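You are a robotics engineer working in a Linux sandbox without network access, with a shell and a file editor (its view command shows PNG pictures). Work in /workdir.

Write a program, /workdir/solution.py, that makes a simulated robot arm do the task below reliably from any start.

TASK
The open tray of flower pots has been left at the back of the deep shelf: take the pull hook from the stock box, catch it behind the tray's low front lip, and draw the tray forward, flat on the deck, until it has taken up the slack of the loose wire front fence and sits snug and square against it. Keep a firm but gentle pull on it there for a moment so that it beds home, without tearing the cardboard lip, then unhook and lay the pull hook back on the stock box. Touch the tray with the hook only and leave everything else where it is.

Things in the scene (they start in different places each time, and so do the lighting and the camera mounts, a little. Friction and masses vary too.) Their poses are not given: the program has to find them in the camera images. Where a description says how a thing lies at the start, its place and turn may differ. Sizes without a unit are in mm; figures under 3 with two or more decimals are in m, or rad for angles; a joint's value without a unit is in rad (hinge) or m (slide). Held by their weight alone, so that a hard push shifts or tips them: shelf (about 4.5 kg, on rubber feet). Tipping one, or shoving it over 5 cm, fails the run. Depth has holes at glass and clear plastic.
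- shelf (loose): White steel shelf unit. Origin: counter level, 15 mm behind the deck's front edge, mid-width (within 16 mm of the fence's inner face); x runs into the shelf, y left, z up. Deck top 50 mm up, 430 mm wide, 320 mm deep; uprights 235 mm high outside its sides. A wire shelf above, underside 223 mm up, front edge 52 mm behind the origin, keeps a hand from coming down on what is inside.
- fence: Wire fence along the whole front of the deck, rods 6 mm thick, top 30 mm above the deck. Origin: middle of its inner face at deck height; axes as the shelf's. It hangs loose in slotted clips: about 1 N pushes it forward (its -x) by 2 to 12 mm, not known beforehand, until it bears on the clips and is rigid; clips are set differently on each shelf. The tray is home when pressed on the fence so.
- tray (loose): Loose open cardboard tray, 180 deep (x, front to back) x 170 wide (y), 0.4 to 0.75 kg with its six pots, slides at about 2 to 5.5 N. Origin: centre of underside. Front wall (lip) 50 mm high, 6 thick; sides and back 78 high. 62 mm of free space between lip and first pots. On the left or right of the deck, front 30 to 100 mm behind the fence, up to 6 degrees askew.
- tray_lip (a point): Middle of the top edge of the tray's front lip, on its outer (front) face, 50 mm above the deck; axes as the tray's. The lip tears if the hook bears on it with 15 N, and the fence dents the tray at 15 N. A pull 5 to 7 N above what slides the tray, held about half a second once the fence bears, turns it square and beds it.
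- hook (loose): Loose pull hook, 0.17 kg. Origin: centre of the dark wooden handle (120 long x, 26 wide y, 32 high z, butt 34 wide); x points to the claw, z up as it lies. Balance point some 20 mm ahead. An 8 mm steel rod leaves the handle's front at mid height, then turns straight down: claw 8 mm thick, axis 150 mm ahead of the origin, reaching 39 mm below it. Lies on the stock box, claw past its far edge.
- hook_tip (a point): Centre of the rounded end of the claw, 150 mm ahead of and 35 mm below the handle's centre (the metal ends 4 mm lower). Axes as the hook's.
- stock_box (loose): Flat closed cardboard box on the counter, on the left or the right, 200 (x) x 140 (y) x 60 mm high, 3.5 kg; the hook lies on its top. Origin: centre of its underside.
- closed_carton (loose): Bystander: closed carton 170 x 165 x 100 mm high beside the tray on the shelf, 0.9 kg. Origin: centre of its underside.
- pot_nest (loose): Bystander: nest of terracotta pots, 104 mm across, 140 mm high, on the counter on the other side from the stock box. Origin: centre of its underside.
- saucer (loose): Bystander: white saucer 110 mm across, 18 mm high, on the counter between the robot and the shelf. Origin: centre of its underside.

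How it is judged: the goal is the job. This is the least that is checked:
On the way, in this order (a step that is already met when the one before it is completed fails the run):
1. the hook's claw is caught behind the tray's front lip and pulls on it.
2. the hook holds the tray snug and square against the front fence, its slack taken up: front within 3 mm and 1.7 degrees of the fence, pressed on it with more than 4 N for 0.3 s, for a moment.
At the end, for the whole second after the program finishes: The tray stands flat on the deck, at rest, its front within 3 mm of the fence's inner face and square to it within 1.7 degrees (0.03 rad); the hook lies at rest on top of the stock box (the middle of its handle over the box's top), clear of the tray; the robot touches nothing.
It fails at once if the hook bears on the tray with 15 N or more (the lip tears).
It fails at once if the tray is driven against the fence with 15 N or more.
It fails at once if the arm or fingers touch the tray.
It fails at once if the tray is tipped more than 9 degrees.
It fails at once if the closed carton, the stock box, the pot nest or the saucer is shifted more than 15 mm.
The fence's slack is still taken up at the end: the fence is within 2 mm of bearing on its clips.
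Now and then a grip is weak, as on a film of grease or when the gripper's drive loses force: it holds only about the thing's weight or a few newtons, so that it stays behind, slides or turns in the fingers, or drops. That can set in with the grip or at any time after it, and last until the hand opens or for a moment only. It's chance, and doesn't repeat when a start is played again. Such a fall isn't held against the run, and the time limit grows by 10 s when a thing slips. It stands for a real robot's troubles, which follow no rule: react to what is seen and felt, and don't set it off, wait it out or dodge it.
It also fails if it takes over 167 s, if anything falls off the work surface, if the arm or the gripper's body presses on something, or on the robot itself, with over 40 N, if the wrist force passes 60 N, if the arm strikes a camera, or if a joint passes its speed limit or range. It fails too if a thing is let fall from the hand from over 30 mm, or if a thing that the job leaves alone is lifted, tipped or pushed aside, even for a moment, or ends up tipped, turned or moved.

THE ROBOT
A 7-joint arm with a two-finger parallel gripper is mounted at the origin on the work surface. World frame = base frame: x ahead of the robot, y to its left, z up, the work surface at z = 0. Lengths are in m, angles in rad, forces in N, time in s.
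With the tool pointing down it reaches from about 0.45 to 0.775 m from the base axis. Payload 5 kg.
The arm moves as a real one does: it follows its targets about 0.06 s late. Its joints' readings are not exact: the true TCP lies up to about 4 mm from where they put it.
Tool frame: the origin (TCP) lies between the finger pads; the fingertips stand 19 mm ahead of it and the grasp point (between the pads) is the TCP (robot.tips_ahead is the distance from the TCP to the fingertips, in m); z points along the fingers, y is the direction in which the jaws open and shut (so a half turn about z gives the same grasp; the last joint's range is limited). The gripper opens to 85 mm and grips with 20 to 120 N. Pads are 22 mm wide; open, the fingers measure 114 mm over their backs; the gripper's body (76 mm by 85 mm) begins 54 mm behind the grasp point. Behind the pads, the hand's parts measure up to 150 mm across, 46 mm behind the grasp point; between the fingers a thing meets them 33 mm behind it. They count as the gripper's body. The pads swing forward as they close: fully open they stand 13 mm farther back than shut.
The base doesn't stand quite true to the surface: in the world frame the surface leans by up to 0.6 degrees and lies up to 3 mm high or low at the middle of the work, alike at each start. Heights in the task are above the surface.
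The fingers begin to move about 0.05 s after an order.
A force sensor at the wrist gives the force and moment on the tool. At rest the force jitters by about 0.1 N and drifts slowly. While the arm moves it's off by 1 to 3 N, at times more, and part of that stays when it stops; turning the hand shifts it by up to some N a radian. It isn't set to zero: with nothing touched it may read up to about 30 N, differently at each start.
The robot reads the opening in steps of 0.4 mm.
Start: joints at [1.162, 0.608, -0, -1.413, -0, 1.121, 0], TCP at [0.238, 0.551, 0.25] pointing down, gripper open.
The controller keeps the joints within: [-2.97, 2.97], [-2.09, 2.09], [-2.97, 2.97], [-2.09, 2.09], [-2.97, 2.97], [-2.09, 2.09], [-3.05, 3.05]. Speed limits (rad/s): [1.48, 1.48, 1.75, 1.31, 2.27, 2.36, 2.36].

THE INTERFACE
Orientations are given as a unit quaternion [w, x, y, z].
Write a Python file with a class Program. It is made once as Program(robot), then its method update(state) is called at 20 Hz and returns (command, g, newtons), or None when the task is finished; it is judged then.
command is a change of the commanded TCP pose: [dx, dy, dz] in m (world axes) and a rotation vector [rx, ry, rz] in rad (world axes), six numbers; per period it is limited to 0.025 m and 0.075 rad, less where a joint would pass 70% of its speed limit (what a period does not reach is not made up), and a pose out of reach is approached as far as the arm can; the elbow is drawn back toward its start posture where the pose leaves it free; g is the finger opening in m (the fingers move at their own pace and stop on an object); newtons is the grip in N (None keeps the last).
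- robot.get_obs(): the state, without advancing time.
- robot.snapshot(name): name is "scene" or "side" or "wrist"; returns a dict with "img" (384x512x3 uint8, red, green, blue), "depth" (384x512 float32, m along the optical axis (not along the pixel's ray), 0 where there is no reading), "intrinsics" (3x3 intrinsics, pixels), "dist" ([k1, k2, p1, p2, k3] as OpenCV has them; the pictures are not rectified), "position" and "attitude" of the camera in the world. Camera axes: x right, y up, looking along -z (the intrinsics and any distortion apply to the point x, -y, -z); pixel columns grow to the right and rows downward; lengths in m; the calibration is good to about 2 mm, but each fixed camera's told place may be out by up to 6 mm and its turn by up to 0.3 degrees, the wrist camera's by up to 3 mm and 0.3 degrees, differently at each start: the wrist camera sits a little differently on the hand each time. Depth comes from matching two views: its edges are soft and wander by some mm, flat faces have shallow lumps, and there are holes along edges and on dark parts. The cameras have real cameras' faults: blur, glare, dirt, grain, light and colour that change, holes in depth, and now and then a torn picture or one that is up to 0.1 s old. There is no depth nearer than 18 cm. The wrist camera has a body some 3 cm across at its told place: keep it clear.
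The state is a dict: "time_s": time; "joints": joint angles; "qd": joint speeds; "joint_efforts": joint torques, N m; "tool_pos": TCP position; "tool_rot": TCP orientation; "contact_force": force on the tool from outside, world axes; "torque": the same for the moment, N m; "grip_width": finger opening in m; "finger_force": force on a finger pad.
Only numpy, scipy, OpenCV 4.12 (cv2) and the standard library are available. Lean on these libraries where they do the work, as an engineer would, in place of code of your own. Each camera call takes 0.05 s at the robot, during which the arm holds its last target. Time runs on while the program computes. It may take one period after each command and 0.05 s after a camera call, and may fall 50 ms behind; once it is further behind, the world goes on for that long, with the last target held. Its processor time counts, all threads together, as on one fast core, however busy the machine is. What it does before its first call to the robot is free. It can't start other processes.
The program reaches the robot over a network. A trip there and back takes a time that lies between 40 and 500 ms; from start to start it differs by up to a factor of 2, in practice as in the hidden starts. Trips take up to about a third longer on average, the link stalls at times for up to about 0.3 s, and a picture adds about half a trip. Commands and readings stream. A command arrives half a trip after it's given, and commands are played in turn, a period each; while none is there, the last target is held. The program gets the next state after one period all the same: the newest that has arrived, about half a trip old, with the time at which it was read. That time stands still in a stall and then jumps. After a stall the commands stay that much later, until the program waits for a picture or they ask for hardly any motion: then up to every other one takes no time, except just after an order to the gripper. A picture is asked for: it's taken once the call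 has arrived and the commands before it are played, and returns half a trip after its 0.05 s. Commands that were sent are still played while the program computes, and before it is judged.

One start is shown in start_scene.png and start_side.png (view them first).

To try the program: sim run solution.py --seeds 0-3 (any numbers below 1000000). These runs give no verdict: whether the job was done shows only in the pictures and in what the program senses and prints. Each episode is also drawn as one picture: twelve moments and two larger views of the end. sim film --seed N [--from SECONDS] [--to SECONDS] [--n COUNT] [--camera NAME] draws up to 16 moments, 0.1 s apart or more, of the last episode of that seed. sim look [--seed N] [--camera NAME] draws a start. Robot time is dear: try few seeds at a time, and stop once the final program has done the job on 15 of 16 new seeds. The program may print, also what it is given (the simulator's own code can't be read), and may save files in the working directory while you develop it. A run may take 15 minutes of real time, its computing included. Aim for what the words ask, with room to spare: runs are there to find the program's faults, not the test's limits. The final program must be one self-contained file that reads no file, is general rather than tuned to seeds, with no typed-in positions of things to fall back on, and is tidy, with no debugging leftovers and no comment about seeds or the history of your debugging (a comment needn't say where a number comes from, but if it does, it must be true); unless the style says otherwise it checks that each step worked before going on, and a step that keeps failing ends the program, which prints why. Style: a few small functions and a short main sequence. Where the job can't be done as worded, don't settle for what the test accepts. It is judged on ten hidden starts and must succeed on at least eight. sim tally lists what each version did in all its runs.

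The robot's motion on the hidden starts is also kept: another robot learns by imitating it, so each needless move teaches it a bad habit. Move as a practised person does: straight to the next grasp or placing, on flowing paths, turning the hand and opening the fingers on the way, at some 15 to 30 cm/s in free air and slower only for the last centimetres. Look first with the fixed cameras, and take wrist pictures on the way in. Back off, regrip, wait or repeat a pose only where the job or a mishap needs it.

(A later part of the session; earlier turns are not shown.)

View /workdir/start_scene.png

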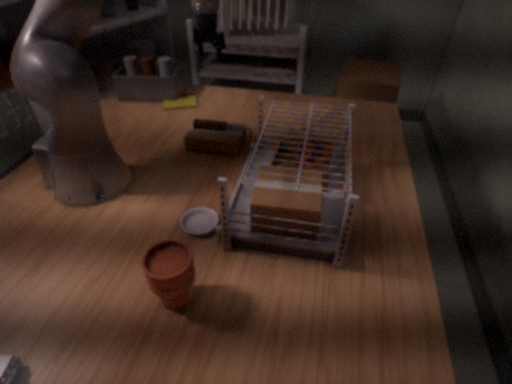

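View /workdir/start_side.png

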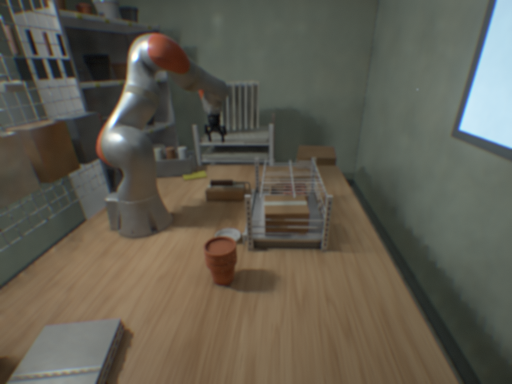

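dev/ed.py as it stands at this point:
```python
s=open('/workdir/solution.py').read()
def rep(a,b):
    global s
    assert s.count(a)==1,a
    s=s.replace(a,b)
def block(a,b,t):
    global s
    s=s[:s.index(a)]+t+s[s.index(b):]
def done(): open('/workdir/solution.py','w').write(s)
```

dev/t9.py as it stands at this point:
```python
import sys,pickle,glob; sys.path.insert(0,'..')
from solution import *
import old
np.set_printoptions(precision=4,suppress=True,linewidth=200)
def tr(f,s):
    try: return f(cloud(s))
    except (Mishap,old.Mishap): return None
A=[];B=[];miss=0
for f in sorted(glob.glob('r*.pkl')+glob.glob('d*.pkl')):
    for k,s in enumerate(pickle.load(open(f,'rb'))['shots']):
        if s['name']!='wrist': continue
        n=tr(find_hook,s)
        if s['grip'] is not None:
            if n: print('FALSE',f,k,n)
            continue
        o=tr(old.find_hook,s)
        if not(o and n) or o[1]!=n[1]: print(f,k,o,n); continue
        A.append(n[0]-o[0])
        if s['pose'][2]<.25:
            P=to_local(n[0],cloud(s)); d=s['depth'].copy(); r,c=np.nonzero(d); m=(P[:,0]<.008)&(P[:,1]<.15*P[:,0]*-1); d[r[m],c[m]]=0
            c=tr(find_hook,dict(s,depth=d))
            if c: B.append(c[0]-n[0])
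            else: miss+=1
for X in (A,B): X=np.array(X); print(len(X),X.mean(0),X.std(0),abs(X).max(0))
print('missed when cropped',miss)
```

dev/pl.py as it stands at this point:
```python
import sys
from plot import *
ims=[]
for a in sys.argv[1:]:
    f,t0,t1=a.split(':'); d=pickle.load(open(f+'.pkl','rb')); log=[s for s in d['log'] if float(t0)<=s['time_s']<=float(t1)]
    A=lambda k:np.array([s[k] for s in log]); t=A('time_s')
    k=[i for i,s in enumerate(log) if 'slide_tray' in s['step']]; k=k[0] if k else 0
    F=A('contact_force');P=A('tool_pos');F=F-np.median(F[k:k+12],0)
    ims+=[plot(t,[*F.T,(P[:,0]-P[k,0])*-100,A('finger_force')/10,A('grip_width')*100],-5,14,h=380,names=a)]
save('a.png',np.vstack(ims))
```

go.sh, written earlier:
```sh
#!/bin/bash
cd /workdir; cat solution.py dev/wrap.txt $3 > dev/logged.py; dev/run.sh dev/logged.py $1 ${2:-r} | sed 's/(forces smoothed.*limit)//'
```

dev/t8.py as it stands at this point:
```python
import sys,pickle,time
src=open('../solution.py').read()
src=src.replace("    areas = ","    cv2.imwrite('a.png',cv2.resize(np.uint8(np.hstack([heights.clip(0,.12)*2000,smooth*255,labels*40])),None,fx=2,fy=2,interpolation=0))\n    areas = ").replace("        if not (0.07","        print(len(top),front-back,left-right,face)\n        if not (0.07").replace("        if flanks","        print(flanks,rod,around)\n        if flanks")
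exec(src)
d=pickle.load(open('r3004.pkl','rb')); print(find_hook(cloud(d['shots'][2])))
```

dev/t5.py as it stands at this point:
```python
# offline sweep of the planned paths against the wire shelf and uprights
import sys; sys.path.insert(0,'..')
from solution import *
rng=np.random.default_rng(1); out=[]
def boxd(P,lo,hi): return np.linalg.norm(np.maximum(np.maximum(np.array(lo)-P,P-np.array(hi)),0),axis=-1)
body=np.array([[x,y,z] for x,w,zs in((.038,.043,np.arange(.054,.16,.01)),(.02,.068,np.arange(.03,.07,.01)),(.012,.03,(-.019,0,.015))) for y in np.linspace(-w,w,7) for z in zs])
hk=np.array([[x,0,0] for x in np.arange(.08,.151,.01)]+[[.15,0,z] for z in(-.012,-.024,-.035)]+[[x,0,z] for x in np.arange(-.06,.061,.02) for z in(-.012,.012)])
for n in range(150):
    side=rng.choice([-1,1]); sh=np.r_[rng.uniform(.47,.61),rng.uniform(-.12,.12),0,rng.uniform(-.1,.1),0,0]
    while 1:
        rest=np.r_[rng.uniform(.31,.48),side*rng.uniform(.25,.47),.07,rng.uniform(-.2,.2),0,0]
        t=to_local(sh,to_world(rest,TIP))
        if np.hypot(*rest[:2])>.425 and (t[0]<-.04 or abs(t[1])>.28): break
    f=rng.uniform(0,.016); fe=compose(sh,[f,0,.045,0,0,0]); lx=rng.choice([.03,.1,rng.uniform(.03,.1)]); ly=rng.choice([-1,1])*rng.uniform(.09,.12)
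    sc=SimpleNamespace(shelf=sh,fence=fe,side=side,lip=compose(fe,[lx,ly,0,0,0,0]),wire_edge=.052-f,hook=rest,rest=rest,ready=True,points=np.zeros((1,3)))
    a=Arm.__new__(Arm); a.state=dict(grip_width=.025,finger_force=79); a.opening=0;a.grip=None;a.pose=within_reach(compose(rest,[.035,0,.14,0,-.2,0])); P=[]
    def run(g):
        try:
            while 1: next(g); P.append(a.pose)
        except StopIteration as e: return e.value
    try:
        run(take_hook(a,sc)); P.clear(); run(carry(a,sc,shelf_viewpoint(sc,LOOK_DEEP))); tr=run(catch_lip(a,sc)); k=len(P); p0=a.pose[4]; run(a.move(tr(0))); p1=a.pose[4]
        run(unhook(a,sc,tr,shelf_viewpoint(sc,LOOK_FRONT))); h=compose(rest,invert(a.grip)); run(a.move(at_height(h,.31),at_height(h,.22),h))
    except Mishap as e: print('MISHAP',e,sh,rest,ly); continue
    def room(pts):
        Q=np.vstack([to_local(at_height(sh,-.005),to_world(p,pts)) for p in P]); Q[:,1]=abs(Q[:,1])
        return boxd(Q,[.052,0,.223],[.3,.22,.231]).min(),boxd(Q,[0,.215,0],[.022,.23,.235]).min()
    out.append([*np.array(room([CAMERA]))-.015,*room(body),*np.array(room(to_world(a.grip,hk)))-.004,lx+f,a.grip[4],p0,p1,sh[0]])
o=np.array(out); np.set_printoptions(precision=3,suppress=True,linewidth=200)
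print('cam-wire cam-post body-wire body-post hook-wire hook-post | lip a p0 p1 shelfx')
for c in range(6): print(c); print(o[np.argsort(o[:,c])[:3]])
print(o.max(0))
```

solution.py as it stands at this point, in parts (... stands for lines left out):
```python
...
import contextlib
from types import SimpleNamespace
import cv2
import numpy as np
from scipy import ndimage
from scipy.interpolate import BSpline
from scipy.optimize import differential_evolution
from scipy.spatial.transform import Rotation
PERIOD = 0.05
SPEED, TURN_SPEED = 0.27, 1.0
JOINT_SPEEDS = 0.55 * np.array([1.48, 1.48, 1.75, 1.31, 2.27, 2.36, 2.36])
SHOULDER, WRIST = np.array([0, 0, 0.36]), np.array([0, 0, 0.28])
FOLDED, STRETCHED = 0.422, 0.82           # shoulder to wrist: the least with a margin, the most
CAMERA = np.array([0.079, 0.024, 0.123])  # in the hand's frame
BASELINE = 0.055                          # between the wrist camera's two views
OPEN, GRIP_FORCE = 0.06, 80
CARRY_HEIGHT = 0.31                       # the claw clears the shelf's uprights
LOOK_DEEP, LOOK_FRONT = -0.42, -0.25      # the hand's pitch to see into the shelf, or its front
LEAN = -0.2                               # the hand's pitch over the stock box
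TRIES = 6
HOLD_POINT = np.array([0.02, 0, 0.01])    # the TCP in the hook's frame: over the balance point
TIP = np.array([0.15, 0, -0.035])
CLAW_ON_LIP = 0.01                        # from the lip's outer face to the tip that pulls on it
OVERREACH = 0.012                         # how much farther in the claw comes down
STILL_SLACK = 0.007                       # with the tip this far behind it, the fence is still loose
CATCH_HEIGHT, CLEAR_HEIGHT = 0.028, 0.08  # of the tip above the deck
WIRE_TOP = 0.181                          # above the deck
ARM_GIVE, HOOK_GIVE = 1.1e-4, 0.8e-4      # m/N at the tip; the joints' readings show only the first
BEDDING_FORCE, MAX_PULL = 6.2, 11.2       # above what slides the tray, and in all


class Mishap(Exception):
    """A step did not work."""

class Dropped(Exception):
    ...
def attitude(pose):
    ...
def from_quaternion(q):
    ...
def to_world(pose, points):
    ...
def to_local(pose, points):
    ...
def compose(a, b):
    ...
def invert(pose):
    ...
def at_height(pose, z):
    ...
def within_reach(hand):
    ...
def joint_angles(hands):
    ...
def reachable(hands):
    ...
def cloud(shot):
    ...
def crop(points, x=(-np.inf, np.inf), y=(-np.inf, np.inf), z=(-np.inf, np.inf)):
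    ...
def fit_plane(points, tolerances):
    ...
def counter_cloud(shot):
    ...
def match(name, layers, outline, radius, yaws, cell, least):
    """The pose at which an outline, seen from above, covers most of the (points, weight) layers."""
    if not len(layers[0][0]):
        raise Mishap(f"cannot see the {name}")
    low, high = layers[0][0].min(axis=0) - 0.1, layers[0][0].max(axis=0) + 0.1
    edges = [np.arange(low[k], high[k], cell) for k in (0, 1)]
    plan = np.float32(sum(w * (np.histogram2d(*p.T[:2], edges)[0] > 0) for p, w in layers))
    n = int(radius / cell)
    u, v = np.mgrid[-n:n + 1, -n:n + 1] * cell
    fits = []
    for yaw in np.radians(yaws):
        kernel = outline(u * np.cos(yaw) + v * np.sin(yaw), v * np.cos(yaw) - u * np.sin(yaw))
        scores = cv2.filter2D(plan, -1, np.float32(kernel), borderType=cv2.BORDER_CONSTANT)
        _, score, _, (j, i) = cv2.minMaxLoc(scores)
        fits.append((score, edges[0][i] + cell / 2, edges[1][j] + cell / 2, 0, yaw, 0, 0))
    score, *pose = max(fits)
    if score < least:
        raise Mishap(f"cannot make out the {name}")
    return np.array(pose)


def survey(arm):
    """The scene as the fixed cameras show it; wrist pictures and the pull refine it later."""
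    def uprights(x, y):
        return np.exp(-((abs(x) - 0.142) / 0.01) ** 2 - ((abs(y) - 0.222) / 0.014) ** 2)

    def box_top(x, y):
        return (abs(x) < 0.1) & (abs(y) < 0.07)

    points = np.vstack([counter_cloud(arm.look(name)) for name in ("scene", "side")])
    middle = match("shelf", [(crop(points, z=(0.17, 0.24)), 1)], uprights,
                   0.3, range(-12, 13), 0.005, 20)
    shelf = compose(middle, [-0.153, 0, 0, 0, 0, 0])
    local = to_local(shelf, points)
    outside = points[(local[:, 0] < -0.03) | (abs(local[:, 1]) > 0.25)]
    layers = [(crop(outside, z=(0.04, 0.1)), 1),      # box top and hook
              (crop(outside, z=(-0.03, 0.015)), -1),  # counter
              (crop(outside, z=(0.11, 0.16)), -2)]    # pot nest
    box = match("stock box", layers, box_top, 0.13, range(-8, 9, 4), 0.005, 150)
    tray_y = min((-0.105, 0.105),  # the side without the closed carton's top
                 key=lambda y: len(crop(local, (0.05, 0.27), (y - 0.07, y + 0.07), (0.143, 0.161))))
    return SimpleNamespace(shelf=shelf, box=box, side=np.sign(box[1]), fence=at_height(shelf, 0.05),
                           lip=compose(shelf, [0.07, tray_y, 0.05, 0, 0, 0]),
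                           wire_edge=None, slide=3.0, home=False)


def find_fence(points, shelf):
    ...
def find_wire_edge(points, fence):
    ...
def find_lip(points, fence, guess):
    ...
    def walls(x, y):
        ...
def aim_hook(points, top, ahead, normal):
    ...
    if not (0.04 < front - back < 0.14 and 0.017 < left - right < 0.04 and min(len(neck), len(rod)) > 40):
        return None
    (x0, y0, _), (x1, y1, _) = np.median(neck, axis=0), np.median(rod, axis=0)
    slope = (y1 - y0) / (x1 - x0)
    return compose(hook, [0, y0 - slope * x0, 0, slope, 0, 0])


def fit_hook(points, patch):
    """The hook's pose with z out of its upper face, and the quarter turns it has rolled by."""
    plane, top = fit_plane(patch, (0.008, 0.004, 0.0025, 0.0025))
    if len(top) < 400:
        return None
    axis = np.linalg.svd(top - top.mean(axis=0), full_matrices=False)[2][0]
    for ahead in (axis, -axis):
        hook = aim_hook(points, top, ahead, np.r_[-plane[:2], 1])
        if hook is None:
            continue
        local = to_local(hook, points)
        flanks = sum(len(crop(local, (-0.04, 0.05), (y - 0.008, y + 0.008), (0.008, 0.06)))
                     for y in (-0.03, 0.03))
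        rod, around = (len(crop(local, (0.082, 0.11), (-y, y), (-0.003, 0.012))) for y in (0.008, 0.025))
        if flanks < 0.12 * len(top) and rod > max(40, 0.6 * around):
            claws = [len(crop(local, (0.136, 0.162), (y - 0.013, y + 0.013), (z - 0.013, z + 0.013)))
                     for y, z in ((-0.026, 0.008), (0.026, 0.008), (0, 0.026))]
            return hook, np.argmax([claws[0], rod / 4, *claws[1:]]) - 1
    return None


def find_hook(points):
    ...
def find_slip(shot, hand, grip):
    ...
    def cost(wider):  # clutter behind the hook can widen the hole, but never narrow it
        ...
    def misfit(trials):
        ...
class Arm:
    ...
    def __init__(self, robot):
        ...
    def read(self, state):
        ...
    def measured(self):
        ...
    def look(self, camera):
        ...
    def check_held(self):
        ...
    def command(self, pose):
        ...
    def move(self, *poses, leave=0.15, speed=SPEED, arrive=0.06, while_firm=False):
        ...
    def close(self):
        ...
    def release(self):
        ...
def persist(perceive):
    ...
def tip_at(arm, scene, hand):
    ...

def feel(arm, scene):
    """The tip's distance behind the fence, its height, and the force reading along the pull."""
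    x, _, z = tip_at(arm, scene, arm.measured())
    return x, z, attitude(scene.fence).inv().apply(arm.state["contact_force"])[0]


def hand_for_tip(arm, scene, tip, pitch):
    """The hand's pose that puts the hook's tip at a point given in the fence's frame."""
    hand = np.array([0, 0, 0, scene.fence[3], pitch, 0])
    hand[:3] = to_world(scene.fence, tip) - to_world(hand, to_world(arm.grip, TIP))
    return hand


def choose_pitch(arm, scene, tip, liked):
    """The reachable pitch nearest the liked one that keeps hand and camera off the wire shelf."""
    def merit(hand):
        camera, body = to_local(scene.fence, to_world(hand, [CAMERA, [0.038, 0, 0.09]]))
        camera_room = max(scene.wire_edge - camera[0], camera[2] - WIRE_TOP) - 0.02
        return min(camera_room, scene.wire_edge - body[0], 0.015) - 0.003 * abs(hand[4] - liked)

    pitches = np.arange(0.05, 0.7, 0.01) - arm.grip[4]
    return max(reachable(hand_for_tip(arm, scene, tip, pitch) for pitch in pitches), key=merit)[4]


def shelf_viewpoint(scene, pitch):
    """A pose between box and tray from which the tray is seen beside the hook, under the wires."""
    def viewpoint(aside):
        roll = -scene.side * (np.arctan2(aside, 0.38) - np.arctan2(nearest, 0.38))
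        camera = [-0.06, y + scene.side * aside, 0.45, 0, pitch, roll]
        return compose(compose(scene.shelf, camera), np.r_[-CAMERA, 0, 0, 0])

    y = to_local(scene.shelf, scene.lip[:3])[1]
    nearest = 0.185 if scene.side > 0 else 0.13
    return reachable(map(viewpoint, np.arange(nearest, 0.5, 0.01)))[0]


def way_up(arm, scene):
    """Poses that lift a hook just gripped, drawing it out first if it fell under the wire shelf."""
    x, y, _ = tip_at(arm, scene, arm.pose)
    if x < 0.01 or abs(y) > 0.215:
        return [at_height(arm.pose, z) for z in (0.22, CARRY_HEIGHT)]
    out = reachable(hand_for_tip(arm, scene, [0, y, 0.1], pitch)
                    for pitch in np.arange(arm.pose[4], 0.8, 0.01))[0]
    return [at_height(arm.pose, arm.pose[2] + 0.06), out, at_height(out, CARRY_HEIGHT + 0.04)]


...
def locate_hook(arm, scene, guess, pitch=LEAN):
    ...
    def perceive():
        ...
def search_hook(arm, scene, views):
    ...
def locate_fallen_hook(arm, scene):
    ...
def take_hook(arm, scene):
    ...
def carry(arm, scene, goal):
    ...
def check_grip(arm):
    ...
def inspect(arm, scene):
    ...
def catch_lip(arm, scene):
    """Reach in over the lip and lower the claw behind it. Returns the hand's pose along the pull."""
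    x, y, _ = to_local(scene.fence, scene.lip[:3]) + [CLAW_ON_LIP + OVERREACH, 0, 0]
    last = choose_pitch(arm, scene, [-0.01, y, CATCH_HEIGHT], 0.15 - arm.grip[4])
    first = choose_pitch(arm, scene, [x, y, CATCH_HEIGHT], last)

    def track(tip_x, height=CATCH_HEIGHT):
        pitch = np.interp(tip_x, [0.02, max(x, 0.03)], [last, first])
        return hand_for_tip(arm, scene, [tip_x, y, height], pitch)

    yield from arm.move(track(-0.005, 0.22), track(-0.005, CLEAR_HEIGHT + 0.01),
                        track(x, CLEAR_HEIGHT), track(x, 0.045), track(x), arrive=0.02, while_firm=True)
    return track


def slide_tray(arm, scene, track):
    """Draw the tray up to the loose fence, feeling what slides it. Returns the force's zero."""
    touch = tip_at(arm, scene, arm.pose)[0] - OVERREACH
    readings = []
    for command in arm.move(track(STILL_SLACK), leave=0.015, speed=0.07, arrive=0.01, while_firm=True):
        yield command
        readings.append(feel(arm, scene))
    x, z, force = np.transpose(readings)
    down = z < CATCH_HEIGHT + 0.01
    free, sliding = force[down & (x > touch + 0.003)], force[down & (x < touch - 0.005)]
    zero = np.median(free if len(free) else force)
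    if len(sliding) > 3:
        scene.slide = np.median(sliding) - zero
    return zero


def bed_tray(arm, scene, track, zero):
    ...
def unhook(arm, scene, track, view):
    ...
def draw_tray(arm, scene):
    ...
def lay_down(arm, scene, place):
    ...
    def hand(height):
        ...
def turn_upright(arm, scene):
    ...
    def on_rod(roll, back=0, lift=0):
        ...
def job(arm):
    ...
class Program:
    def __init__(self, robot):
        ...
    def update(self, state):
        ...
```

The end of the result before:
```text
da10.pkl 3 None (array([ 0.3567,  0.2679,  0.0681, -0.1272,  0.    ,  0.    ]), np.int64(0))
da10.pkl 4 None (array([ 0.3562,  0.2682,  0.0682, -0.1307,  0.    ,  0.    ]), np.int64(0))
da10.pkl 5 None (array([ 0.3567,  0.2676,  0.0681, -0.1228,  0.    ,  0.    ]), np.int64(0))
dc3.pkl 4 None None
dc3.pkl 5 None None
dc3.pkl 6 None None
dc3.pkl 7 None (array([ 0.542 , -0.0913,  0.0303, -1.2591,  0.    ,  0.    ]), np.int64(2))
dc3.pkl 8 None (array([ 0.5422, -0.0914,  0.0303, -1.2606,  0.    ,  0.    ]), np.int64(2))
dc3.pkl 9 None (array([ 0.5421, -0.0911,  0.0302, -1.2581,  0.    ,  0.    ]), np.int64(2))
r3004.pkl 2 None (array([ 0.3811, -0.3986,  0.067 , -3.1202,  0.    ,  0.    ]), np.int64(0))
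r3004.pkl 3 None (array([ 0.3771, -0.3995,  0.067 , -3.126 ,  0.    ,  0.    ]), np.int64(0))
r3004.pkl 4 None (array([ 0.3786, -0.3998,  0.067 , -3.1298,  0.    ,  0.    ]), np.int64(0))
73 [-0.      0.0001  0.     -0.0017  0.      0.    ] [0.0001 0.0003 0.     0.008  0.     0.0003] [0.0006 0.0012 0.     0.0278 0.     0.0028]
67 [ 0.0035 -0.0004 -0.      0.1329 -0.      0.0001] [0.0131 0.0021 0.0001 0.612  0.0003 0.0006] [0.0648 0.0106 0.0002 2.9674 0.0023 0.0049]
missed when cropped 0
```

```bash
cd /workdir/dev; cat > t10.py <<'E'
import sys,pickle,glob
src=open('../solution.py').read()
src=src.replace("            return hook, np.argmax([claws[0], rod / 4, *claws[1:]]) - 1","            C.append((hook,local))"); exec(src)
np.set_printoptions(precision=2,suppress=True,linewidth=200)
import old
T=[];F=[]
def cands(s):
    global C; C=[]
    try: find_hook(cloud(s))
    except Mishap: pass
    return C
def feat(L):
    n=len(crop(L,(.025,.05),(-.004,.004),(.012,.02)))/25
    o=[]
    for x,z in (((.064,.076),(.005,.014)),((.084,.096),(0,.009)),((.096,.108),(0,.009))):
        a=crop(L,x,(-.004,.004),(-.012,.03)); o+=[len(crop(a,z=z))/12/max(n,.1),np.median(a[:,2])*1000 if len(a) else -99]
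    return o
for f in sorted(glob.glob('r*.pkl')+glob.glob('d*.pkl')):
    for k,s in enumerate(pickle.load(open(f,'rb'))['shots']):
        if s['name']!='wrist' or s['grip'] is not None: continue
        try: o=old.find_hook(cloud(s))[0]
        except old.Mishap: o={'r3004.pkl':np.r_[.326,-.403,.067,.15,0,0],'da10.pkl':np.r_[.356,.268,.068,-.12,0,0]}.get(f,np.zeros(6))
        P=to_local(o,cloud(s)); d=s['depth'].copy(); r,c=np.nonzero(d); m=(P[:,0]<.008)&(P[:,1]<.15*P[:,0]*-1); d[r[m],c[m]]=0
        for h,L in cands(s)+cands(dict(s,depth=d)):
            (T if np.linalg.norm(h[:3]-o[:3])<.012 and abs(h[3]-o[3])<.2 else F).append(feat(L))
print(len(T)); print(np.percentile(T,[0,5,50,95,100],axis=0)); print(np.array(F))
E
OMP_NUM_THREADS=1 python3 t10.py
```

```text
158
[[ 0.63  8.56  0.38  2.61  0.71  2.72]
 [ 0.95  9.38  0.73  2.9   0.77  3.05]
 [ 1.    9.68  0.83  3.56  0.84  3.55]
 [ 1.06  9.97  0.89  3.93  0.91  4.03]
 [ 1.19 12.75  0.97  7.03  0.95  6.86]]
[[ 0.01 16.24  0.05 15.18  0.04 14.64]
 [ 0.   17.05  0.08 10.65  0.11 13.2 ]
 [ 0.   17.05  0.1  12.8   0.1  12.24]
 [ 0.   16.62  0.11 12.52  0.17  8.69]
 [ 0.   16.62  0.11 12.52  0.17  8.69]
 [ 0.   16.63  0.12 13.45  0.1  12.2 ]
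 [ 0.   16.63  0.12 13.45  0.1  12.2 ]
 [ 0.   16.25  0.08 10.77  0.15 11.  ]
 [ 0.   16.25  0.08 10.77  0.15 11.  ]
 [ 0.07 16.02  0.4  10.85  0.34  8.74]
 [ 0.07 15.99  0.22 13.74  0.27 11.39]
 [ 0.   16.41  0.23 10.6   0.01 15.22]
 [ 0.   16.25  0.15 11.74  0.09  9.07]
 [ 0.   16.48  0.14 12.72  0.09 14.02]
 [ 0.   16.5   0.15 13.12  0.09 13.41]
 [ 0.   16.78  0.13 12.09  0.12  9.51]
 [ 0.   16.8   0.13 12.13  0.13  9.55]
 [ 0.   16.15  0.03 15.43  0.01 14.98]
 [ 0.   16.13  0.   15.56  0.02 14.29]
 [ 0.06 15.35  0.45 11.44  0.01  3.09]
 [ 0.01 16.05  0.07 15.37  0.04 14.77]
 [ 0.01 15.91  0.14 14.54  0.04 14.23]
 [ 0.01 15.87  0.07 14.83  0.12 13.52]
 [ 0.03 15.8   0.03 14.57  0.16 12.05]
 [ 0.   16.06  0.03 15.02  0.03 14.18]
 [ 0.02 15.84  0.09 14.26  0.1  13.57]
 [ 0.01 16.03  0.03 15.25  0.1  13.4 ]]
```

```bash
cd /workdir/dev; python3 - <<'E'
from ed import *
block("        if hook is None:","            claws = [",'''        if hook is not None and is_hook(local := to_local(hook, points)):
''')
rep("np.argmax([claws[0], rod / 4, *claws[1:]]) - 1","np.argmax([claws[0], rod / 4, *claws[1:]]) - 1")
rep("            claws = [","            rod = len(crop(local, (0.082, 0.11), (-0.008, 0.008), (-0.003, 0.012)))\n            claws = [")
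rep("def fit_hook",'''def is_hook(local):
    """Whether points in a hook's frame step down from handle to ferrule to rod, with room beside."""
    def per_length(x, y, z):
        return len(crop(local, x, y, z)) / (x[1] - x[0])

    middle = (-0.004, 0.004)
    handle = per_length((0.025, 0.05), middle, (0.012, 0.02))
    ferrule = per_length((0.064, 0.076), middle, (0.005, 0.014))
    rod = per_length((0.084, 0.108), middle, (0, 0.009))
    by_handle = max(per_length((0, 0.05), y, (0.008, 0.06)) for y in ((-0.034, -0.026), (0.026, 0.034)))
    by_rod = max(per_length((0.084, 0.108), y, (-0.003, 0.012)) for y in ((-0.02, -0.012), (0.012, 0.02)))
    return max(by_handle, by_rod) < 0.4 * handle < min(ferrule, rod)


def fit_hook''')
done()
E
OMP_NUM_THREADS=1 python3 t9.py; ./go.sh 3004
```

```text
da10.pkl 3 None (array([ 0.3567,  0.2679,  0.0681, -0.1272,  0.    ,  0.    ]), np.int64(0))
da10.pkl 4 None (array([ 0.3562,  0.2682,  0.0682, -0.1307,  0.    ,  0.    ]), np.int64(0))
da10.pkl 5 None (array([ 0.3567,  0.2676,  0.0681, -0.1228,  0.    ,  0.    ]), np.int64(0))
dc3.pkl 4 None None
dc3.pkl 5 None None
dc3.pkl 6 None None
dc3.pkl 7 None None
dc3.pkl 8 None None
dc3.pkl 9 None None
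r3004.pkl 2 None (array([ 0.3258, -0.404 ,  0.067 ,  0.2135,  0.    ,  0.    ]), np.int64(0))
r3004.pkl 3 None (array([ 0.3258, -0.4044,  0.067 ,  0.2161,  0.    ,  0.    ]), np.int64(0))
r3004.pkl 4 None (array([ 0.3259, -0.4034,  0.067 ,  0.2075,  0.    ,  0.    ]), np.int64(0))
73 [-0.      0.0001  0.     -0.0017  0.      0.    ] [0.0001 0.0003 0.     0.008  0.     0.0003] [0.0006 0.0012 0.     0.0278 0.     0.0028]
67 [ 0.0007  0.     -0.      0.0004 -0.      0.0001] [0.0002 0.0002 0.0001 0.0021 0.0003 0.0006] [0.0014 0.0007 0.0002 0.0102 0.0023 0.0049]
missed when cropped 0
seed 3004: ran (35.4 s, 0.53 s of it while the program computed)
  peaks : {'wrist_N': 14.59, 'joint_speed': 0.57}
  printed:
       find_hook (array([ 0.3253, -0.4041,  0.067 ,  0.2128,  0.    ,  0.    ]), 0)
       find_slip [0.0003 0.0011 0.0161]
       find_wire_edge 0.039
       find_lip [ 0.0452  0.1065 -0.0698]
    The tray slid at 2.0 N and was held at 9.5 N
       find_slip [0.0002 0.0011 0.0138]
       find_lip [-0.0105  0.1046  0.    ]
    The tray is 10.5 mm past where the fence hung, 0 degrees askew
       find_hook (array([ 0.3255, -0.4037,  0.0672,  0.2021,  0.    ,  0.    ]), 0)
    Done: the tray is home and the hook is back on the stock box
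seed 3004 drawn, picture: /workdir/pics/film_76_3004.png
1 run
```

```bash
cd /workdir; sim run solution.py --seeds 4000-4007 | sed 's/(forces smoothed.*limit)//' | tee dev/f1.txt; [ $(grep -c Done: dev/f1.txt) = 8 ] && sim run solution.py --seeds 4008-4015 | sed 's/(forces smoothed.*limit)//'
```

```text
seed 4000: ran (41.25 s, 0.4 s of it while the program computed)
  peaks : {'wrist_N': 12.9, 'joint_speed': 0.55}
  printed:
    The tray slid at 3.1 N and was held at 8.6 N
    The tray is 10.5 mm past where the fence hung, 0 degrees askew
    Done: the tray is home and the hook is back on the stock box
seed 4001: ran (31.82 s, 0.37 s of it while the program computed)
  peaks : {'wrist_N': 19.51, 'joint_speed': 0.53}
  printed:
    The tray slid at 3.0 N and was held at 9.3 N
    The tray is 3.6 mm past where the fence hung, 0 degrees askew
    Done: the tray is home and the hook is back on the stock box
seed 4002: ran (28.57 s, 0.38 s of it while the program computed)
  peaks : {'wrist_N': 10.26, 'joint_speed': 0.43}
  printed:
    The tray slid at 1.6 N and was held at 8.3 N
    The tray is 5.9 mm past where the fence hung, 0 degrees askew
    Done: the tray is home and the hook is back on the stock box
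seed 4003: ran (29.72 s, 0.43 s of it while the program computed)
  peaks : {'wrist_N': 15.91, 'joint_speed': 0.52}
  printed:
    The tray slid at 1.9 N and was held at 8.2 N
    The tray is 2.4 mm past where the fence hung, 0 degrees askew
    Done: the tray is home and the hook is back on the stock box
seed 4004: ran (36.43 s, 0.4 s of it while the program computed)
  peaks : {'wrist_N': 10.37, 'joint_speed': 0.5}
  printed:
    The tray slid at 1.3 N and was held at 7.1 N
    The tray is 9.4 mm past where the fence hung, 0 degrees askew
    Done: the tray is home and the hook is back on the stock box
seed 4005: ran (26.77 s, 0.46 s of it while the program computed)
  peaks : {'wrist_N': 17.51, 'joint_speed': 0.5}
  printed:
    The tray slid at 1.8 N and was held at 9.0 N
    The tray is 4.6 mm past where the fence hung, 0 degrees askew
    Done: the tray is home and the hook is back on the stock box
seed 4006: ran (28.42 s, 0.47 s of it while the program computed)
  peaks : {'wrist_N': 15.7, 'joint_speed': 0.55}
  printed:
    The tray slid at 1.6 N and was held at 8.2 N
    The tray is 1.5 mm past where the fence hung, 0 degrees askew
    Done: the tray is home and the hook is back on the stock box
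seed 4007: ran (31.91 s, 0.48 s of it while the program computed)
  peaks : {'wrist_N': 12.93, 'joint_speed': 0.57}
  printed:
    The tray slid at 1.9 N and was held at 8.4 N
    The tray is 6.9 mm past where the fence hung, 0 degrees askew
    Done: the tray is home and the hook is back on the stock box
seed 4000 drawn, picture: /workdir/pics/film_84_4000.png
seed 4001 drawn, picture: /workdir/pics/film_84_4001.png
seed 4002 drawn, picture: /workdir/pics/film_84_4002.png
seed 4003 drawn, picture: /workdir/pics/film_84_4003.png
seed 4004 drawn, picture: /workdir/pics/film_84_4004.png
seed 4005 drawn, picture: /workdir/pics/film_84_4005.png
seed 4006 drawn, picture: /workdir/pics/film_84_4006.png
seed 4007 drawn, picture: /workdir/pics/film_84_4007.png
8 run
seed 4008: ran (37.06 s, 0.49 s of it while the program computed)
  peaks : {'wrist_N': 12.06, 'joint_speed': 0.55}
  printed:
    The grip is weak: letting go to grip again
    The tray slid at 2.1 N and was held at 8.5 N
    The tray is 3.4 mm past where the fence hung, 0 degrees askew
    Done: the tray is home and the hook is back on the stock box
seed 4009: ran (31.55 s, 0.47 s of it while the program computed)
  peaks : {'wrist_N': 19.82, 'joint_speed': 0.5}
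  printed:
    The tray slid at 1.5 N and was held at 8.5 N
    The tray is 11.6 mm past where the fence hung, 0 degrees askew
    Done: the tray is home and the hook is back on the stock box
seed 4010: ran (34.1 s, 0.5 s of it while the program computed)
  peaks : {'wrist_N': 11.04, 'joint_speed': 0.51}
  printed:
    The tray slid at 1.1 N and was held at 7.5 N
    The tray is 6.6 mm past where the fence hung, 0 degrees askew
    Done: the tray is home and the hook is back on the stock box
seed 4011: ran (37.58 s, 0.46 s of it while the program computed)
  peaks : {'wrist_N': 14.54, 'joint_speed': 0.55}
  printed:
    The tray slid at 2.4 N and was held at 8.1 N
    The tray is 8.9 mm past where the fence hung, 0 degrees askew
    Done: the tray is home and the hook is back on the stock box
seed 4012: ran (31.78 s, 0.38 s of it while the program computed)
  peaks : {'wrist_N': 12.96, 'joint_speed': 0.53}
  printed:
    The tray slid at 1.7 N and was held at 8.3 N
    The tray is 2.0 mm past where the fence hung, 0 degrees askew
    Done: the tray is home and the hook is back on the stock box
seed 4013: ran (38.07 s, 0.41 s of it while the program computed)
  peaks : {'wrist_N': 17.22, 'joint_speed': 0.55}
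  printed:
    The grip is weak: letting go to grip again
    The tray slid at 2.4 N and was held at 8.6 N
    The tray is 9.5 mm past where the fence hung, 0 degrees askew
    Done: the tray is home and the hook is back on the stock box
seed 4014: ran (91.89 s, 0.74 s of it while the program computed)
  peaks : {'wrist_N': 44.13, 'joint_speed': 0.6}
  printed:
    The pull did not bed the tray
    The hook has moved in the fingers
    The tray is 6.3 mm past where the fence hung, 0 degrees askew
    The tray slid at 6.1 N and was held at 10.5 N
    The tray is 5.4 mm past where the fence hung, 0 degrees askew
    Done: the tray is home and the hook is back on the stock box
seed 4015: ran (31.88 s, 0.44 s of it while the program computed)
  peaks : {'wrist_N': 10.95, 'joint_speed': 0.52}
  printed:
    The tray slid at 1.9 N and was held at 8.2 N
    The tray is 3.8 mm past where the fence hung, 0 degrees askew
    Done: the tray is home and the hook is back on the stock box
seed 4008 drawn, picture: /workdir/pics/film_92_4008.png
seed 4009 drawn, picture: /workdir/pics/film_92_4009.png
seed 4010 drawn, picture: /workdir/pics/film_92_4010.png
seed 4011 drawn, picture: /workdir/pics/film_92_4011.png
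seed 4012 drawn, picture: /workdir/pics/film_92_4012.png
seed 4013 drawn, picture: /workdir/pics/film_92_4013.png
seed 4014 drawn, picture: /workdir/pics/film_92_4014.png
seed 4015 drawn, picture: /workdir/pics/film_92_4015.png
8 run
```

```bash
cd /workdir; sim film --seed 4014 --from 9 --to 64 --n 16 --camera wrist; cp pics/$(ls -t pics | head -1) dev/c.png; cd dev; ./go.sh 4014; python3 pl.py r4014:0:50 r4014:50:100 || python3 pl.py r4014:0:50
```

View /workdir/dev/c.png

View /workdir/dev/a.png

```text
picture: /workdir/pics/part_2_4014.png
seed 4014: stopped at 71.31 s: the force at the wrist passed 60 N (71.31 s, 0.73 s of it while the program computed)
  peaks : {'wrist_N': 60.45, 'joint_speed': 0.59}
  printed:
       find_hook (array([ 0.4202, -0.3417,  0.0684,  0.0628,  0.    ,  0.    ]), 0)
       find_slip [0.0004 0.     0.0181]
       find_wire_edge 0.0493
       find_lip [0.0342 0.1058 0.    ]
    The pull did not bed the tray
       find_slip [ 0.0004 -0.0004  0.1171]
    The hook has moved in the fingers
       find_lip [-0.0062  0.1052  0.    ]
    The tray is 6.2 mm past where the fence hung, 0 degrees askew
       find_slip [-0.0001 -0.0001 -0.0001]
       find_hook (array([ 0.4193, -0.3475,  0.0686,  0.1201,  0.    ,  0.    ]), 0)
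       find_slip [ 0.0004 -0.      0.0157]
       find_lip [-0.0057  0.1056  0.    ]
seed 4014 drawn, picture: /workdir/pics/film_93_4014.png
1 run
Traceback (most recent call last):
  File "/workdir/dev/pl.py", line 5, in <module>
    f,t0,t1=a.split(':'); d=pickle.load(open(f+'.pkl','rb')); log=[s for s in d['log'] if float(t0)<=s['time_s']<=float(t1)]
                                        ~~~~^^^^^^^^^^^^^^^
FileNotFoundError: [Errno 2] No such file or directory: 'r4014.pkl'
Traceback (most recent call last):
  File "/workdir/dev/pl.py", line 5, in <module>
    f,t0,t1=a.split(':'); d=pickle.load(open(f+'.pkl','rb')); log=[s for s in d['log'] if float(t0)<=s['time_s']<=float(t1)]
                                        ~~~~^^^^^^^^^^^^^^^
FileNotFoundError: [Errno 2] No such file or directory: 'r4014.pkl'
```

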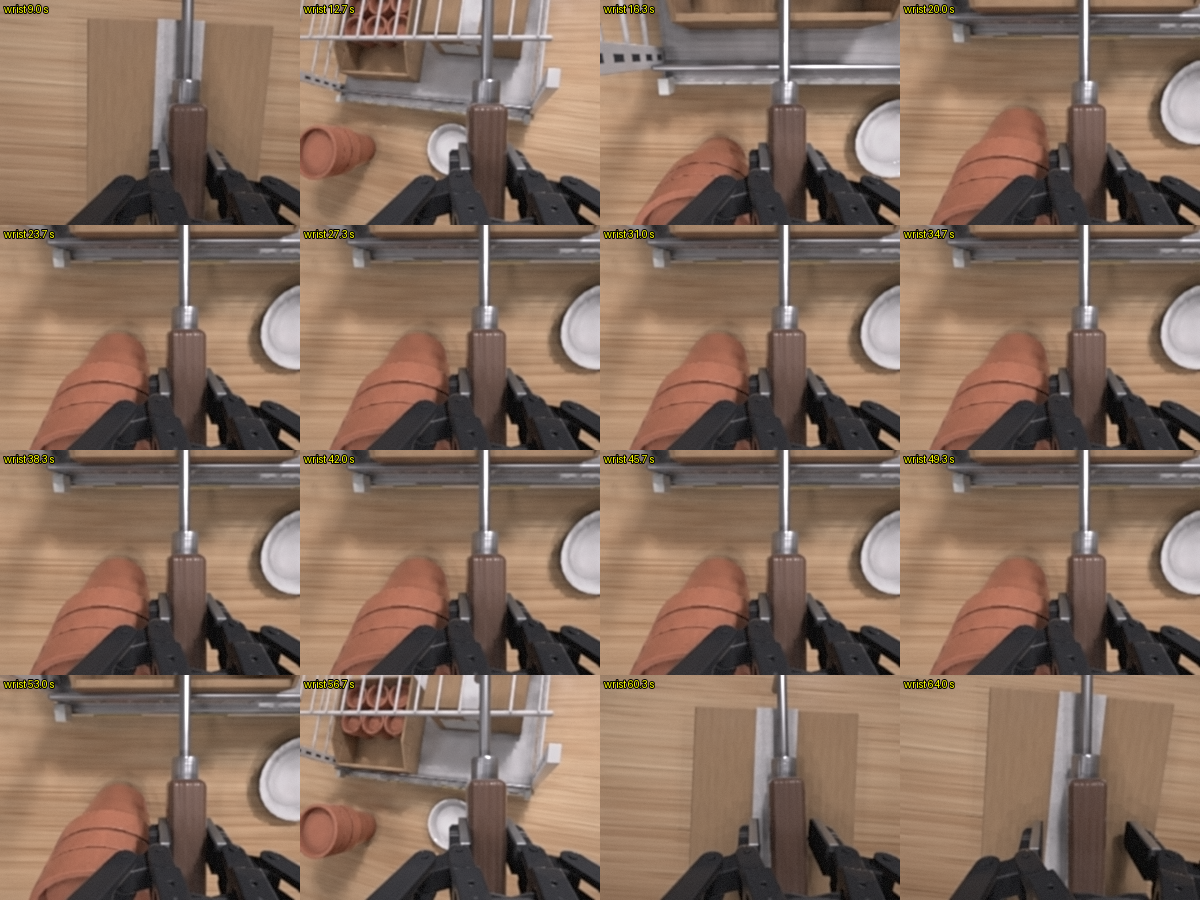

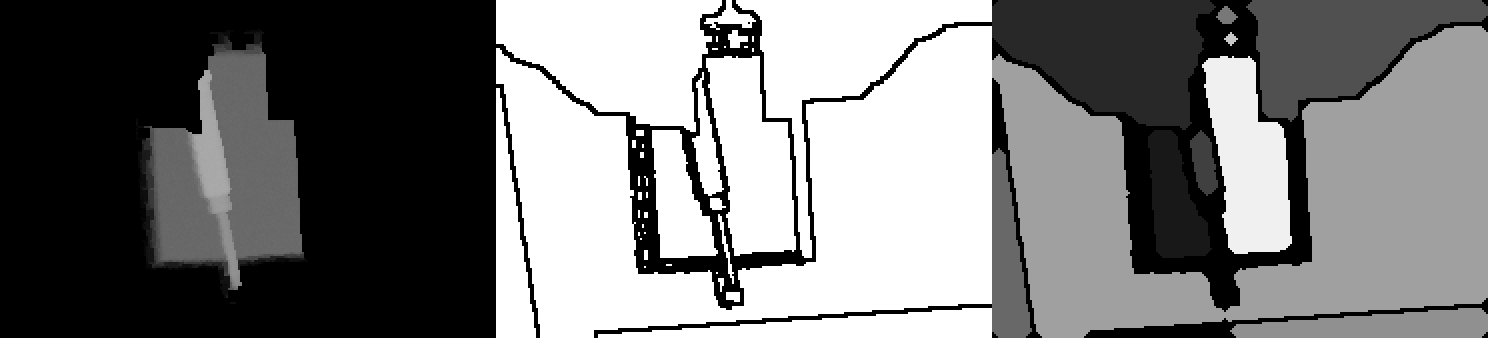

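```bash
cd /workdir/dev; python3 - <<'E'
from ed import *
rep('''    points = np.vstack([counter_cloud''','''    def disc(x, y):
        return np.hypot(x, y) < NEST_RADIUS

    points = np.vstack([counter_cloud''')
rep('''    tray_y = min(''','''    across = outside[outside[:, 1] * box[1] < 0]
    nest = match("pot nest", [(crop(across, z=(0.12, 0.145)), 1)], disc, 0.06, [0], 0.005, 25)
    tray_y = min(''')
rep('''shelf=shelf, box=box, side=np.sign(box[1]), fence=at_height(shelf, 0.05),
                           lip=compose(shelf, [0.07, tray_y, 0.05, 0, 0, 0]),''','''shelf=shelf, box=box, side=np.sign(box[1]), nest_top=np.r_[nest[:2], 0.14],
                           fence=at_height(shelf, 0.05), lip=compose(shelf, [0.07, tray_y, 0.05, 0, 0, 0]),''')
rep("ARM_GIVE, HOOK_GIVE = ","NEST_RADIUS = 0.052\nARM_GIVE, HOOK_GIVE = ")
rep("def hand_for_tip(arm, scene, tip, pitch):","def hand_for_tip(arm, scene, tip, yaw, pitch):")
rep("scene.fence[3], pitch, 0])","scene.fence[3] + yaw, pitch, 0])")
rep("[0, y, 0.1], pitch)","[0, y, 0.1], 0, pitch)")
block("def choose_pitch","def shelf_viewpoint",'''def choose_turn(arm, scene, tip, liked):
    """The hand's (yaw, pitch) nearest the liked one that is in reach and clears wires and pot nest."""
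    def where(point):
        return tip + rotations.apply(point - to_world(arm.grip, TIP))

    def room_by_nest(point):
        x, y, z = (where(point) - to_local(scene.fence, scene.nest_top)).T
        return np.maximum(np.hypot(np.maximum(abs(x) - 0.02, 0), y) - NEST_RADIUS - 0.015, z)

    turns = np.mgrid[-0.5:0.51:0.025, 0.05:0.6:0.01].reshape(2, -1).T - [0, arm.grip[4]]
    rotations = Rotation.from_euler("ZY", turns)
    in_reach = np.linalg.norm(to_world(scene.fence, where(WRIST)) - SHOULDER, axis=1) > FOLDED
    camera = where(CAMERA)
    rooms = [np.maximum(scene.wire_edge - camera[:, 0], camera[:, 2] - WIRE_TOP) - 0.02]
    for side in (-1, 1):
        body, fingers = [0.038, 0.04 * side, 0.09], [[0, 0.028 * side, -0.021], [0, 0.055 * side, 0.015]]
        handle = to_world(arm.grip, [[x, 0.017 * side, -0.018] for x in (-0.06, -0.02, 0.06)])
        rooms += [scene.wire_edge - where(body)[:, 0], *map(room_by_nest, [*fingers, *handle])]
    room = np.where(in_reach, np.min(rooms, axis=0), -1)
    best = np.argmax(np.minimum(room, 0.015) - 0.01 * np.linalg.norm(turns - liked, axis=1))
    if room[best] < -0.005:
        raise Mishap("there is no room to bring the hook to the tray")
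    return turns[best]


''')
block("    last = choose_pitch","    yield from arm.move(track(-0.005, 0.22)",'''    last = choose_turn(arm, scene, [-0.01, y, CATCH_HEIGHT], [0, 0.15 - arm.grip[4]])
    first = choose_turn(arm, scene, [x, y, CATCH_HEIGHT], last)
    stations = np.linspace(STILL_SLACK, max(x, 0.02), 3)
    midway = choose_turn(arm, scene, [stations[1], y, CATCH_HEIGHT], (first + last) / 2)

    def track(tip_x, height=CATCH_HEIGHT):
        turn = [np.interp(tip_x, stations, angles) for angles in zip(last, midway, first)]
        return hand_for_tip(arm, scene, [tip_x, y, height], *turn)

''')
rep('''    touch = tip_at(arm, scene, arm.pose)[0] - OVERREACH
    readings = []
    for command in arm.move(track(STILL_SLACK), leave''','''    start = tip_at(arm, scene, arm.pose)[0]
    touch, readings = start - OVERREACH, []
    path = map(track, np.linspace(start, STILL_SLACK, 7)[1:])
    for command in arm.move(*path, leave''')
done()
E
cat > t11.py <<'E'
import sys,pickle,glob
src=open('../solution.py').read().replace("    if score < least:","    SC[name]=round(score)\n    if score < least:"); SC={}
exec(src)
np.set_printoptions(precision=3,suppress=True,linewidth=200)
for f in sorted(glob.glob('r*.pkl'))+['dd6.pkl']+sorted(glob.glob('g*.pkl')):
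    d=pickle.load(open(f,'rb')); shots=d['shots'] if 'shots' in d else [d['scene'],d['side']]; it=iter(shots); sc=survey(SimpleNamespace(look=lambda n:next(it))); s0=SC['pot nest']; e=None
    for s in shots[2:]:
        P=crop(cloud(s),z=(.12,.142)); P=P[np.hypot(*(P-sc.nest_top)[:,:2].T)<.09]
        if len(P)>1500: e=match('w',[(P,1)],lambda x,y:np.hypot(x,y)<.052,.06,[0],.003,0)[:2]-sc.nest_top[:2],SC['w']
    print(f,s0,sc.nest_top[:2],to_local(sc.shelf,sc.nest_top)[:2],e)
E
OMP_NUM_THREADS=1 python3 t11.py
python3 - <<'E'
s=open('t5.py').read()
s=s.replace("    a=Arm.__new__","""    while 1:
        sc.nest_top=np.r_[rng.uniform(.39,.5),-side*rng.uniform(.25,.38),.14]; t=to_local(sh,sc.nest_top)
        if np.hypot(max(-.02-t[0],0),max(abs(t[1])-.23,0))>.06: break
    if abs(t[1]-ly)>.13: continue
    a=Arm.__new__""").replace("range(150)","range(900)").replace("run(a.move(tr(0)))","y0=a.pose[3]-sh[3]; run(a.move(*map(tr,np.linspace(lx+.022,.007,7)[1:]),speed=.07)); run(a.move(tr(-.008))); y1=a.pose[3]-sh[3]")
s=s.replace("    out.append([*np.array(room([CAMERA]))-.015,*room(body),*np.array(room(to_world(a.grip,hk)))-.004,lx+f,a.grip[4],p0,p1,sh[0]])","""    Q=np.vstack([to_world(p,np.vstack([body,to_world(a.grip,[[x,y,-.016] for x in np.arange(-.06,.061,.02) for y in (-.017,.017)])])) for p in P])-sc.nest_top+[0,0,.005]
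    out.append([room([CAMERA])[0]-.015,room(body)[0],room(to_world(a.grip,hk))[0]-.004,np.maximum(np.hypot(Q[:,0],Q[:,1])-.052,Q[:,2]).min(),lx+f,a.grip[4],p0,p1,y0,y1,t[0],t[1]-ly])""").replace("range(6)","range(4)").replace("f=rng.uniform(0,.016)","f=rng.uniform(0,.006)").replace("cam-wire cam-post body-wire body-post hook-wire hook-post | lip a p0 p1 shelfx","cam body hook nest | lip a p0 p1 y0 y1 nestx dy")
open('t5b.py','w').write(s+"print(len(o))\n")
E
OMP_NUM_THREADS=1 python3 t5b.py
```

```text
r0.pkl 339 [ 0.432 -0.325] [-0.095 -0.336] None
r1.pkl 196 [0.482 0.305] [-0.037  0.346] None
r10.pkl 339 [ 0.449 -0.36 ] [-0.112 -0.388] None
r100.pkl 217 [0.467 0.335] [-0.137  0.317] None
r101.pkl 341 [ 0.403 -0.381] [-0.119 -0.363] None
r102.pkl 230 [0.419 0.356] [-0.139  0.281] None
r103.pkl 249 [0.419 0.356] [-0.09   0.303] None
r104.pkl 339 [ 0.418 -0.354] [-0.08  -0.272] None
r105.pkl 244 [0.408 0.355] [-0.113  0.301] None
r11.pkl 340 [ 0.459 -0.382] [-0.023 -0.342] None
r12.pkl 341 [ 0.428 -0.384] [-0.041 -0.493] None
r13.pkl 339 [ 0.38  -0.347] [-0.161 -0.387] None
r14.pkl 203 [0.488 0.369] [-0.05   0.393] None
r15.pkl 340 [ 0.45  -0.355] [-0.093 -0.485] None
r2.pkl 340 [ 0.423 -0.371] [-0.075 -0.271] None
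r2004.pkl 341 [ 0.453 -0.487] [-0.045 -0.381] None
r3.pkl 217 [0.416 0.383] [-0.138  0.344] None
r3004.pkl 224 [0.402 0.315] [-0.104  0.176] (array([-0.011,  0.005]), 840)
r4.pkl 341 [ 0.477 -0.392] [-0.078 -0.321] None
r5.pkl 248 [0.438 0.313] [-0.093  0.244] None
r9.pkl 340 [ 0.422 -0.345] [-0.11 -0.26] None
dd6.pkl 339 [ 0.426 -0.347] [-0.048 -0.385] None
g0.pkl 339 [ 0.432 -0.325] [-0.095 -0.336] None
g1.pkl 196 [0.482 0.305] [-0.037  0.346] None
g10.pkl 339 [ 0.449 -0.36 ] [-0.112 -0.388] None
g11.pkl 340 [ 0.459 -0.382] [-0.023 -0.342] None
g12.pkl 341 [ 0.428 -0.384] [-0.041 -0.493] None
g13.pkl 339 [ 0.38  -0.347] [-0.161 -0.387] None
g14.pkl 203 [0.488 0.369] [-0.05   0.393] None
g15.pkl 340 [ 0.45  -0.355] [-0.093 -0.485] None
g2.pkl 340 [ 0.423 -0.371] [-0.075 -0.271] None
g3.pkl 217 [0.416 0.383] [-0.138  0.344] None
g4.pkl 341 [ 0.477 -0.392] [-0.078 -0.321] None
g5.pkl 248 [0.438 0.313] [-0.093  0.244] None
g6.pkl 339 [ 0.426 -0.347] [-0.048 -0.385] None
g7.pkl 340 [ 0.445 -0.361] [-0.098 -0.42 ] None
g8.pkl 340 [ 0.425 -0.342] [-0.171 -0.31 ] None
g9.pkl 340 [ 0.422 -0.345] [-0.11 -0.26] None
cam body hook nest | lip a p0 p1 y0 y1 nestx dy
0
[[ 0.017  0.006  0.023  0.005  0.105  0.2   -0.15   0.39  -0.325 -0.    -0.134 -0.016]
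 [ 0.017  0.007  0.04   0.025  0.101  0.2   -0.15  -0.02   0.375  0.325 -0.083  0.071]
 [ 0.018  0.01   0.035  0.026  0.106  0.2   -0.13  -0.02  -0.225 -0.325 -0.096 -0.072]]
1
[[ 0.017  0.006  0.023  0.005  0.105  0.2   -0.15   0.39  -0.325 -0.    -0.134 -0.016]
 [ 0.017  0.007  0.04   0.025  0.101  0.2   -0.15  -0.02   0.375  0.325 -0.083  0.071]
 [ 0.023  0.01   0.038  0.015  0.084  0.2   -0.05   0.03   0.4    0.5   -0.086  0.043]]
2
[[ 0.017  0.006  0.023  0.005  0.105  0.2   -0.15   0.39  -0.325 -0.    -0.134 -0.016]
 [ 0.028  0.018  0.028  0.026  0.073  0.2    0.13   0.31  -0.    -0.    -0.181 -0.05 ]
 [ 0.022  0.014  0.029  0.025  0.102  0.2   -0.07   0.31   0.075  0.15  -0.163  0.059]]
3
[[ 0.017  0.006  0.023  0.005  0.105  0.2   -0.15   0.39  -0.325 -0.    -0.134 -0.016]
 [ 0.023  0.01   0.038  0.015  0.084  0.2   -0.05   0.03   0.4    0.5   -0.086  0.043]
 [ 0.019  0.01   0.039  0.02   0.102  0.2   -0.12  -0.1    0.25   0.5   -0.117  0.045]]
[ 0.048  0.085  0.041  0.052  0.106  0.2    0.13   0.39   0.45   0.5   -0.083  0.129]
64
```

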